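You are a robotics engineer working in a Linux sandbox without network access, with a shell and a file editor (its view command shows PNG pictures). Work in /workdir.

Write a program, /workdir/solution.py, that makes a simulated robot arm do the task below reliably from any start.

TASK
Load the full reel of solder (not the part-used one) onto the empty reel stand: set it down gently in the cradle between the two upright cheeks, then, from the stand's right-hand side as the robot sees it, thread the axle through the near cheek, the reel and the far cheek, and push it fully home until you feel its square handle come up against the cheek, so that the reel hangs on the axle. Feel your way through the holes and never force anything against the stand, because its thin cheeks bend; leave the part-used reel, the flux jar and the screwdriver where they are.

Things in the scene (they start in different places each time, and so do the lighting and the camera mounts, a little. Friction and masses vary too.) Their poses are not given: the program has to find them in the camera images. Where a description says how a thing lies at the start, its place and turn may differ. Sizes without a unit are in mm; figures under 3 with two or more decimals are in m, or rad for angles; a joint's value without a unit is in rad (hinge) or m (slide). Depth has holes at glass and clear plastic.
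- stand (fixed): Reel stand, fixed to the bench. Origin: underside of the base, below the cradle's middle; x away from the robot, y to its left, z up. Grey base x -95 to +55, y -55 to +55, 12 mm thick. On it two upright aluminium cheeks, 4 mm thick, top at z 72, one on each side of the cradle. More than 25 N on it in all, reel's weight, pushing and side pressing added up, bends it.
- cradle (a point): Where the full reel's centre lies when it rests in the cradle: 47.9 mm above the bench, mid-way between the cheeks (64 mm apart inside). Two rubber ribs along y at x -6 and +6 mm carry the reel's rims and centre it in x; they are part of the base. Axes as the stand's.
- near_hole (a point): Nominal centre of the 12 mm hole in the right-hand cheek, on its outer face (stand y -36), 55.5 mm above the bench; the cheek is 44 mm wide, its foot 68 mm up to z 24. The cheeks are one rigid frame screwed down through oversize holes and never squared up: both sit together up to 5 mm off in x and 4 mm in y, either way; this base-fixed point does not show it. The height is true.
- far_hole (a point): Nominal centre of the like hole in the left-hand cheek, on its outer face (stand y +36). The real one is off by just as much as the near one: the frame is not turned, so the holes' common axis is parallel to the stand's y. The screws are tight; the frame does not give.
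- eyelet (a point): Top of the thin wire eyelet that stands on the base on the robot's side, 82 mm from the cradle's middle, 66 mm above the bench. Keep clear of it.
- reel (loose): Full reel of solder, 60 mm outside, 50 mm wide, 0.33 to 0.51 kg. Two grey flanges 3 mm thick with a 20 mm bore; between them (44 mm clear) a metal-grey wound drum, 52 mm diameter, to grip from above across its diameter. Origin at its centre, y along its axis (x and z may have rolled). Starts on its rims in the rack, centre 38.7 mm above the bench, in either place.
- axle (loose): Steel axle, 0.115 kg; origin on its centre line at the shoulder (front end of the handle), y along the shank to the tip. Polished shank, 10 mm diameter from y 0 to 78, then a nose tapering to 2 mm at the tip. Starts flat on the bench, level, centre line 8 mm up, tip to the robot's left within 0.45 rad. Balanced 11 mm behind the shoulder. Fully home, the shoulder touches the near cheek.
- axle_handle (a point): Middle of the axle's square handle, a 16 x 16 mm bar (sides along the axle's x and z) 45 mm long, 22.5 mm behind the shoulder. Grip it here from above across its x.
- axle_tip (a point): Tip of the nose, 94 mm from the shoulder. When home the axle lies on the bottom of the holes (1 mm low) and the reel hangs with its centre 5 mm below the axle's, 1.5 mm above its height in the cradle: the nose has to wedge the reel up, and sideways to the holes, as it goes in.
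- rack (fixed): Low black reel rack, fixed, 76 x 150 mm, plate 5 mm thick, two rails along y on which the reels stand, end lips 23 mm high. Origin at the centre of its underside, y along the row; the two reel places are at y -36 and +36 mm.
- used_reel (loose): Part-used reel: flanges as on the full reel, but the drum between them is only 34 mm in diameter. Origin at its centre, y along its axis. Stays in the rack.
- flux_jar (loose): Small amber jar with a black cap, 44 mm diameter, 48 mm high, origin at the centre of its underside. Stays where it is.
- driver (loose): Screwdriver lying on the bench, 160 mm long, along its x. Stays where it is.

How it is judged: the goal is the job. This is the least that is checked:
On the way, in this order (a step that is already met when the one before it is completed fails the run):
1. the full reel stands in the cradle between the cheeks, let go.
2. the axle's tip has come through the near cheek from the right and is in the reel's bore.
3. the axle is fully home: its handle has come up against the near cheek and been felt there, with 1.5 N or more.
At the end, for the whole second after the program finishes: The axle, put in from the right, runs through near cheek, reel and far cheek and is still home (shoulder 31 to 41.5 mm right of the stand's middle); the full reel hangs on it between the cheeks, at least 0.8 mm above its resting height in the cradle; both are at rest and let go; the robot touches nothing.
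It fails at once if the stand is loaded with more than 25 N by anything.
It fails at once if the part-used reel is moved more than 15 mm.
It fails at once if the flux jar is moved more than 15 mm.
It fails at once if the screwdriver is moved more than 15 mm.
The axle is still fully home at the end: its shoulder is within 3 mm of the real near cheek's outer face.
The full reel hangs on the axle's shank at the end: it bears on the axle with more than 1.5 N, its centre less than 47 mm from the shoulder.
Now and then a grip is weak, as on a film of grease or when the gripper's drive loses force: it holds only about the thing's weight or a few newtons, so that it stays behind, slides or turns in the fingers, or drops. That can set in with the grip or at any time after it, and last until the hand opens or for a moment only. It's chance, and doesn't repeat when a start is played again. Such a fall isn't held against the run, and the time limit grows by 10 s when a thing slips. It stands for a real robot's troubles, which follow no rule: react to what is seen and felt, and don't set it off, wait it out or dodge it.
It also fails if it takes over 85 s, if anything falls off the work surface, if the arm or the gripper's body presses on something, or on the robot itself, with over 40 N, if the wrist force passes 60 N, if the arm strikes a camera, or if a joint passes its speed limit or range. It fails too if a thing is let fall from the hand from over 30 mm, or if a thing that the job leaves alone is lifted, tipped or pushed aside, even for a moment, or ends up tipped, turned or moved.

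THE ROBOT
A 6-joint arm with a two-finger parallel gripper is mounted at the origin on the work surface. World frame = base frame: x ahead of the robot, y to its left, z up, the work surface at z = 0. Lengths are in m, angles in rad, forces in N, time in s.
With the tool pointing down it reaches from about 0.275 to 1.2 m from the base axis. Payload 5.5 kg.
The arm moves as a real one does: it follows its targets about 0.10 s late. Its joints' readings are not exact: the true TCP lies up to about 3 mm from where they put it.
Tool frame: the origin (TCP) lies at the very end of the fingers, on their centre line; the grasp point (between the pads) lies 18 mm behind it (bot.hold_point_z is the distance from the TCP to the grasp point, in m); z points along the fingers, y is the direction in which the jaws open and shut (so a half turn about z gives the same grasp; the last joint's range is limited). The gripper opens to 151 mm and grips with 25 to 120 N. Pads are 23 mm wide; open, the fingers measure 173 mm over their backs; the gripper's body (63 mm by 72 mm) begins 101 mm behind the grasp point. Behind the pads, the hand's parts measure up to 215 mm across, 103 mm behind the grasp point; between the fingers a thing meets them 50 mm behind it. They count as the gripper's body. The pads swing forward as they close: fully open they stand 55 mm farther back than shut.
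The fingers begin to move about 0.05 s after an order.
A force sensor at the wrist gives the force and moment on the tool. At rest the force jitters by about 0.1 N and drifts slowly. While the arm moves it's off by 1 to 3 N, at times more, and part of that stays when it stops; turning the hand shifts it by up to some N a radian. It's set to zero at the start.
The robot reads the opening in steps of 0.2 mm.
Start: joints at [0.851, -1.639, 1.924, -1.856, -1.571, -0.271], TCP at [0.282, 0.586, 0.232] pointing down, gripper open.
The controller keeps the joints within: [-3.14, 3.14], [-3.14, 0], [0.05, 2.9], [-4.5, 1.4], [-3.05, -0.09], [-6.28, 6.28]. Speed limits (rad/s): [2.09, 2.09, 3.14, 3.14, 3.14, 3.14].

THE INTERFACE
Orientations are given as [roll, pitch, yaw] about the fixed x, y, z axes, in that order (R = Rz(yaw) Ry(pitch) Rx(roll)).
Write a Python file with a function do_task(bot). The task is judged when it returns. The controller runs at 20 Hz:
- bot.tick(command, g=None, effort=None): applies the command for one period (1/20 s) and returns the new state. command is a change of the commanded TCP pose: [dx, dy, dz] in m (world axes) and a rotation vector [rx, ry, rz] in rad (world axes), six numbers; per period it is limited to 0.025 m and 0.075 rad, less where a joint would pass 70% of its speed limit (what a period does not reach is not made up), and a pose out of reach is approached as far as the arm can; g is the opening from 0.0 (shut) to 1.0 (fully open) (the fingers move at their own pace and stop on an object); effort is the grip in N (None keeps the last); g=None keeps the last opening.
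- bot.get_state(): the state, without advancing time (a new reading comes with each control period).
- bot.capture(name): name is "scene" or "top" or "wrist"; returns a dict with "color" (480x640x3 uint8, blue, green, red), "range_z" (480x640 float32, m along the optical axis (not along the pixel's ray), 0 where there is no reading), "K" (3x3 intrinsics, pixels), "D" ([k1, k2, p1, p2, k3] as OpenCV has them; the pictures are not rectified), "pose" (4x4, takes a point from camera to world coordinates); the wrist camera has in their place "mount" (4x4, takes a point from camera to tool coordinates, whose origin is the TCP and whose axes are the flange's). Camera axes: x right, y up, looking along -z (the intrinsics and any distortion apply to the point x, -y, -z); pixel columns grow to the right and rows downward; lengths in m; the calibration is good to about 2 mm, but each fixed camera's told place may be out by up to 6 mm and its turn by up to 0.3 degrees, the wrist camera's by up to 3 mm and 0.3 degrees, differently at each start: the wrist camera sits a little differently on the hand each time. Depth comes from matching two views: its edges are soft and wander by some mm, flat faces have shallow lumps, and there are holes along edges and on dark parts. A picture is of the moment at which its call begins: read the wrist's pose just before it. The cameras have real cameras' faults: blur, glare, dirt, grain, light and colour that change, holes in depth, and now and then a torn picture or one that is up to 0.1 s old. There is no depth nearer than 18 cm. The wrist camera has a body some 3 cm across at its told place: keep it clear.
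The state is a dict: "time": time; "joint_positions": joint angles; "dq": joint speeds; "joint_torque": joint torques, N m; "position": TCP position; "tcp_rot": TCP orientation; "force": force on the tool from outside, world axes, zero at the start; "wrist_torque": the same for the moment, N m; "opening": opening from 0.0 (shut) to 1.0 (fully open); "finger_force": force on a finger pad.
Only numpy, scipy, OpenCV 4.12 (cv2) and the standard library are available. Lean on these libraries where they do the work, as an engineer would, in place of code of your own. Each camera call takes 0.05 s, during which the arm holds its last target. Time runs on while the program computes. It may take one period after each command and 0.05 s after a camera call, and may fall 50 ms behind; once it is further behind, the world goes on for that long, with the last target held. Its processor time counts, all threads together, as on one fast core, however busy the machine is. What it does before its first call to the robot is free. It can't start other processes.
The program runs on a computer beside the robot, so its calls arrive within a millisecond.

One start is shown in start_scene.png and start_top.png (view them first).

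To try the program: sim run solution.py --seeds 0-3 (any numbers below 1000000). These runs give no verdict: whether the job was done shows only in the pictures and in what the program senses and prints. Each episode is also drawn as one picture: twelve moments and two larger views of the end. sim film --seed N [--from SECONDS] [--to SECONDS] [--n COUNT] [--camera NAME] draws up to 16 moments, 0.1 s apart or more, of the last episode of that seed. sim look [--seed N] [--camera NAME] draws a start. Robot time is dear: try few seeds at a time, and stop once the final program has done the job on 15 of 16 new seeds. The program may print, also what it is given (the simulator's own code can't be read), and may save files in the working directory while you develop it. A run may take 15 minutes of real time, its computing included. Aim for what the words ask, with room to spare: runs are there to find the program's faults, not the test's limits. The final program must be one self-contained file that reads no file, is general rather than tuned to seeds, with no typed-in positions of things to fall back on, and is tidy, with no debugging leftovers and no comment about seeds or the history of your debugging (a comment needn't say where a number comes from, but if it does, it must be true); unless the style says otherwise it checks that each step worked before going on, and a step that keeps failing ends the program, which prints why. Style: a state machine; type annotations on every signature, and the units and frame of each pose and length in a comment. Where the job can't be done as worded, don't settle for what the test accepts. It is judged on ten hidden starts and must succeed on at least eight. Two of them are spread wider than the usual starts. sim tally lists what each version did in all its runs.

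View /workdir/start_scene.png

View /workdir/start_top.png

```bash
cd /workdir; ls -la; sim --help; nproc; python3 -c "import numpy, scipy, cv2; print(numpy.__version__, scipy.__version__, cv2.__version__)"; python3 -c "import matplotlib; print(matplotlib.__version__)"
```

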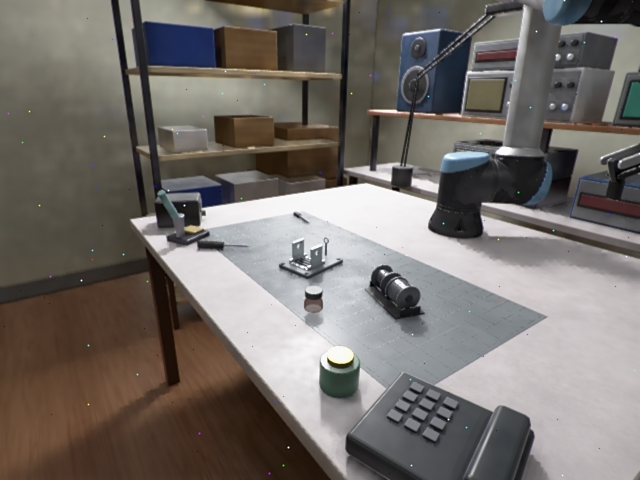

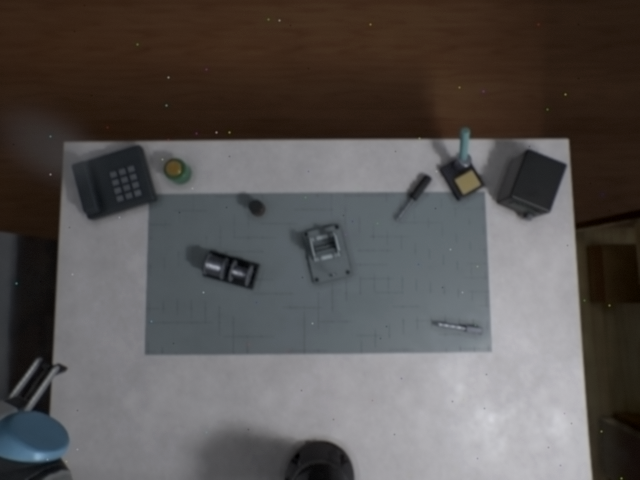

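```text
total 620
drwxr-xr-x  3 agent agent   4096 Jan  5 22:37 .
drwxr-xr-x 23 root  root    4096 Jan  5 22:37 ..
drwxr-xr-x  2 agent agent   4096 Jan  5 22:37 pics
-rw-r--r--  1 agent agent 337441 Jan  1  1970 start_scene.png
-rw-r--r--  1 agent agent 278675 Jan  1  1970 start_top.png
usage: sim [-h] {run,look,film,tally} ...

positional arguments:
  {run,look,film,tally}

options:
  -h, --help            show this help message and exit
4
2.3.5 1.16.1 4.12.0
Traceback (most recent call last):
  File "<string>", line 1, in <module>
    import matplotlib; print(matplotlib.__version__)
    ^^^^^^^^^^^^^^^^^
ModuleNotFoundError: No module named 'matplotlib'
```

```bash
cd /workdir; for c in run look film tally; do sim $c --help; done; ls pics; sim tally
```

```text
usage: sim run [-h] [--seeds SEEDS] [--film] program

positional arguments:
  program

options:
  -h, --help     show this help message and exit
  --seeds SEEDS
  --film
usage: sim look [-h] [--seed SEED] [--camera CAMERA]

options:
  -h, --help       show this help message and exit
  --seed SEED
  --camera CAMERA
usage: sim film [-h] [--seed SEED] [--from START] [--to STOP] [--n N]
                [--camera CAMERA]

options:
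  -h, --help       show this help message and exit
  --seed SEED
  --from START
  --to STOP
  --n N
  --camera CAMERA
usage: sim tally [-h] [program]

positional arguments:
  program

options:
  -h, --help  show this help message and exit
no runs yet
```

```bash
cd /workdir; for s in 1 2 3 4 5 6; do sim look --seed $s --camera top; done; sim look --seed 1 --camera wrist; ls pics
```

```text
picture: /workdir/pics/look_1.png
picture: /workdir/pics/look_2.png
picture: /workdir/pics/look_3.png
picture: /workdir/pics/look_4.png
picture: /workdir/pics/look_5.png
picture: /workdir/pics/look_6.png
picture: /workdir/pics/look_7.png
look_1.png
look_2.png
look_3.png
look_4.png
look_5.png
look_6.png
look_7.png
```

```bash
cd /workdir; python3 -c "
import cv2,numpy as np
I=[cv2.imread(f'pics/look_{i}.png') for i in range(1,8)]
print([i.shape for i in I])
cv2.imwrite('m.png',np.vstack([np.hstack(I[:3]),np.hstack(I[3:6])]))"
```

View /workdir/m.png

View /workdir/pics/look_7.png

```text
[(480, 640, 3), (480, 640, 3), (480, 640, 3), (480, 640, 3), (480, 640, 3), (480, 640, 3), (480, 640, 3)]
```

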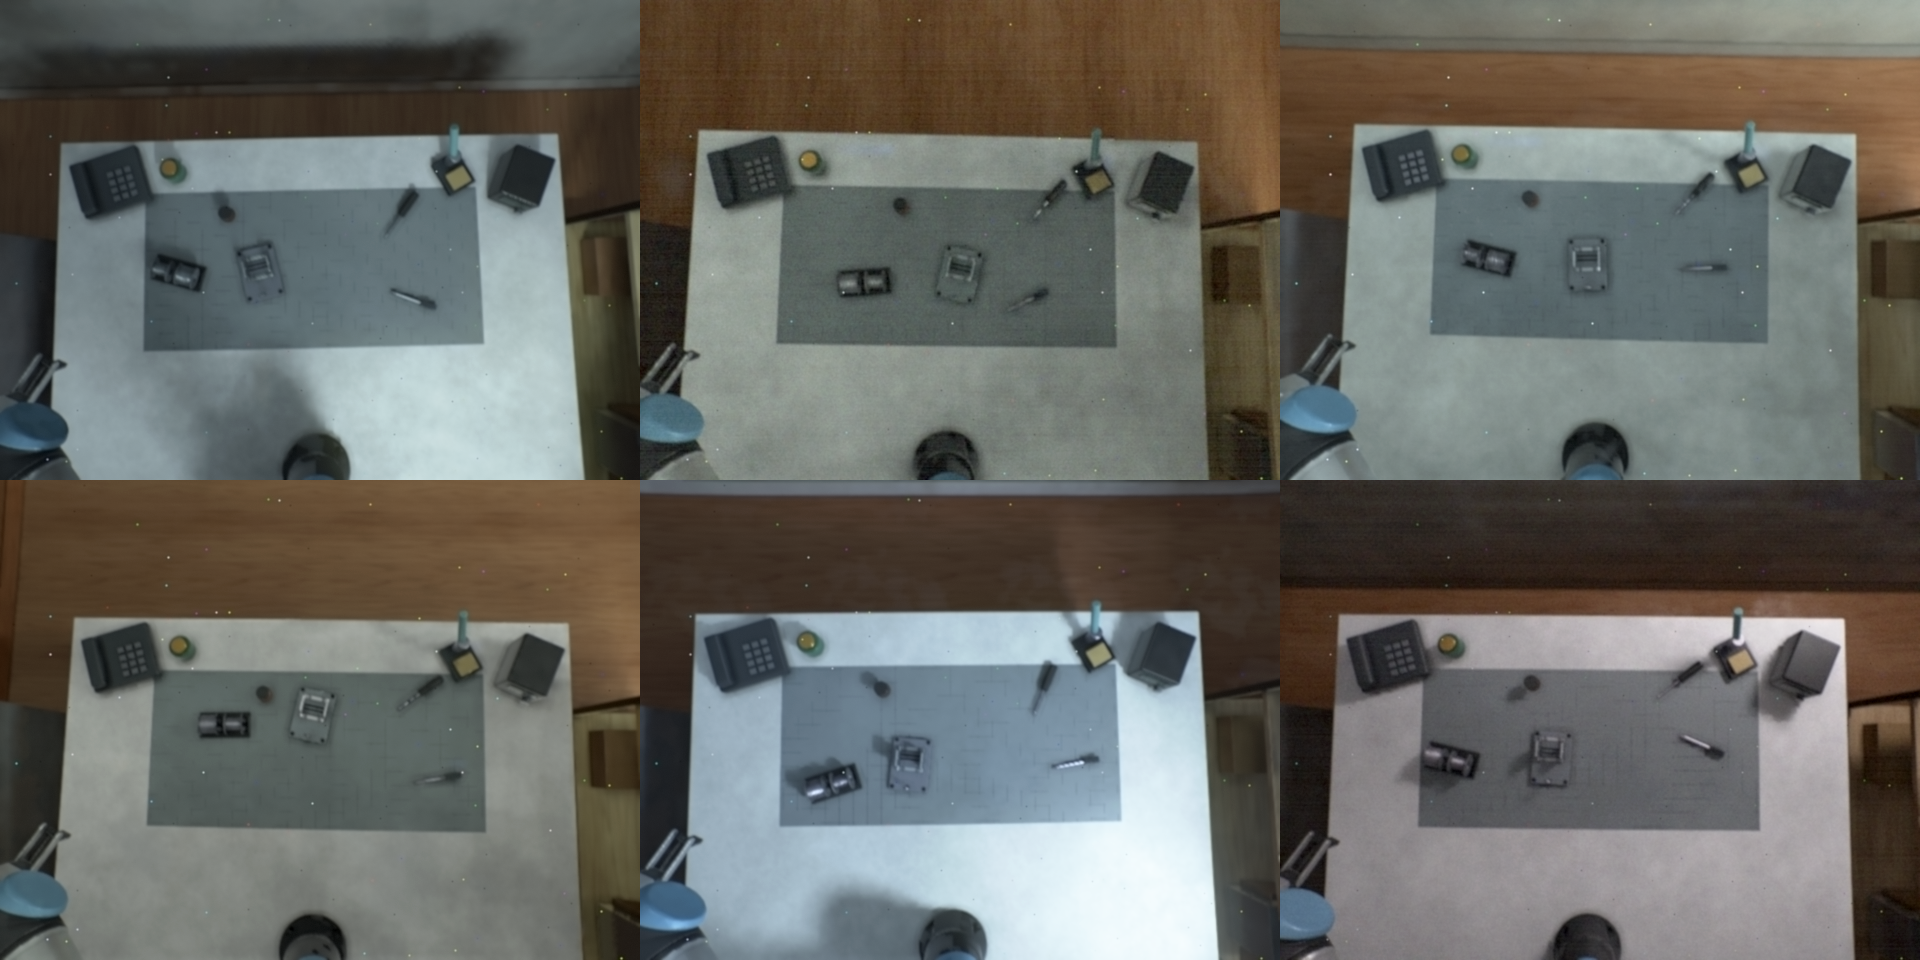

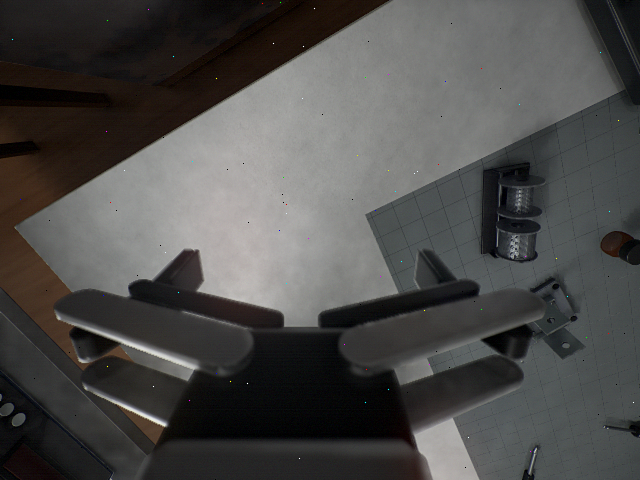

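```bash
cd /workdir; mkdir -p data; cat > probe0.py <<'E'
import numpy as np, pickle, time
np.set_printoptions(precision=4,suppress=True)
def do_task(bot):
    s=bot.get_state(); print(s, bot.hold_point_z, [a for a in dir(bot) if not a.startswith('_')])
    out={'s':s}
    for n in ['top','scene','wrist']:
        out[n]=[bot.capture(n) for _ in range(4)]
        print(n,{k:v for k,v in out[n][0].items() if k not in('color','range_z')})
    pickle.dump(out,open('data/p0_%d.pkl'%(int(out['top'][0]['pose'][0][3]*1e6)%100000),'wb'))
E
sim run probe0.py --seeds 1; ls data
```

```text
seed 1: ran (1.9 s)
  peaks (forces smoothed over 0.04 s; joint_speed as a share of its limit): {'wrist_N': 0.03, 'joint_speed': 0.0}
  printed:
    {'time': 0.0, 'joint_positions': array([ 0.851 , -1.6387,  1.9242, -1.8563, -1.5708, -0.271 ]), 'dq': array([-0.0004,  0.0003, -0.0009, -0.0005,  0.0017,  0.0013]), 'joint_torque': array([  0.0132, -40.6458, -47.1465,  -4.532 ,   0.0068,   0.008 ]), 'position': array([0.282 , 0.5856, 0.232 ]), 'tcp_rot': array([ 3.1416, -0.    ,  1.122 ]), 'force': array([0., 0., 0.]), 'wrist_torque': array([0.0072, 0.0048, 0.0027]), 'finger_force': 0.0, 'opening': 1.0005039787798409} 0.018 ['PlanningError', 'capture', 'get_state', 'hold_point_z', 'tick']
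    top {'K': array([[423.28,   0.  , 319.5 ],
           [  0.  , 423.28, 239.5 ],
           [  0.  ,   0.  ,   1.  ]]), 'D': array([-0.05,  0.06,  0.  ,  0.  ,  0.  ]), 'pose': array([[-0.0201,  0.996 , -0.0873,  0.5291],
           [-0.9998, -0.0203, -0.0007, -0.0147],
           [-0.0025,  0.0873,  0.9962,  1.227 ],
           [ 0.    ,  0.    ,  0.    ,  1.    ]])}
    scene {'K': array([[393.66,   0.  , 311.07],
           [  0.  , 392.64, 241.75],
           [  0.  ,   0.  ,   1.  ]]), 'D': array([-0.0514,  0.0538, -0.0002,  0.0007, -0.0175]), 'pose': array([[-0.8242, -0.1996,  0.53  ,  1.1629],
           [ 0.5663, -0.3017,  0.767 ,  0.7778],
           [ 0.0068,  0.9323,  0.3617,  0.422 ],
           [ 0.    ,  0.    ,  0.    ,  1.    ]])}
    wrist {'K': array([[269.76,   0.  , 322.3 ],
           [  0.  , 288.56, 217.1 ],
           [  0.  ,   0.  ,   1.  ]]), 'D': array([0., 0., 0., 0., 0.]), 'mount': array([[ 0.    ,  0.9393,  0.343 ,  0.0923],
           [ 1.    ,  0.    , -0.0001,  0.0071],
           [-0.0001,  0.343 , -0.9393, -0.2228],
           [ 0.    ,  0.    ,  0.    ,  1.    ]])}
1 run
p0_29088.pkl
```

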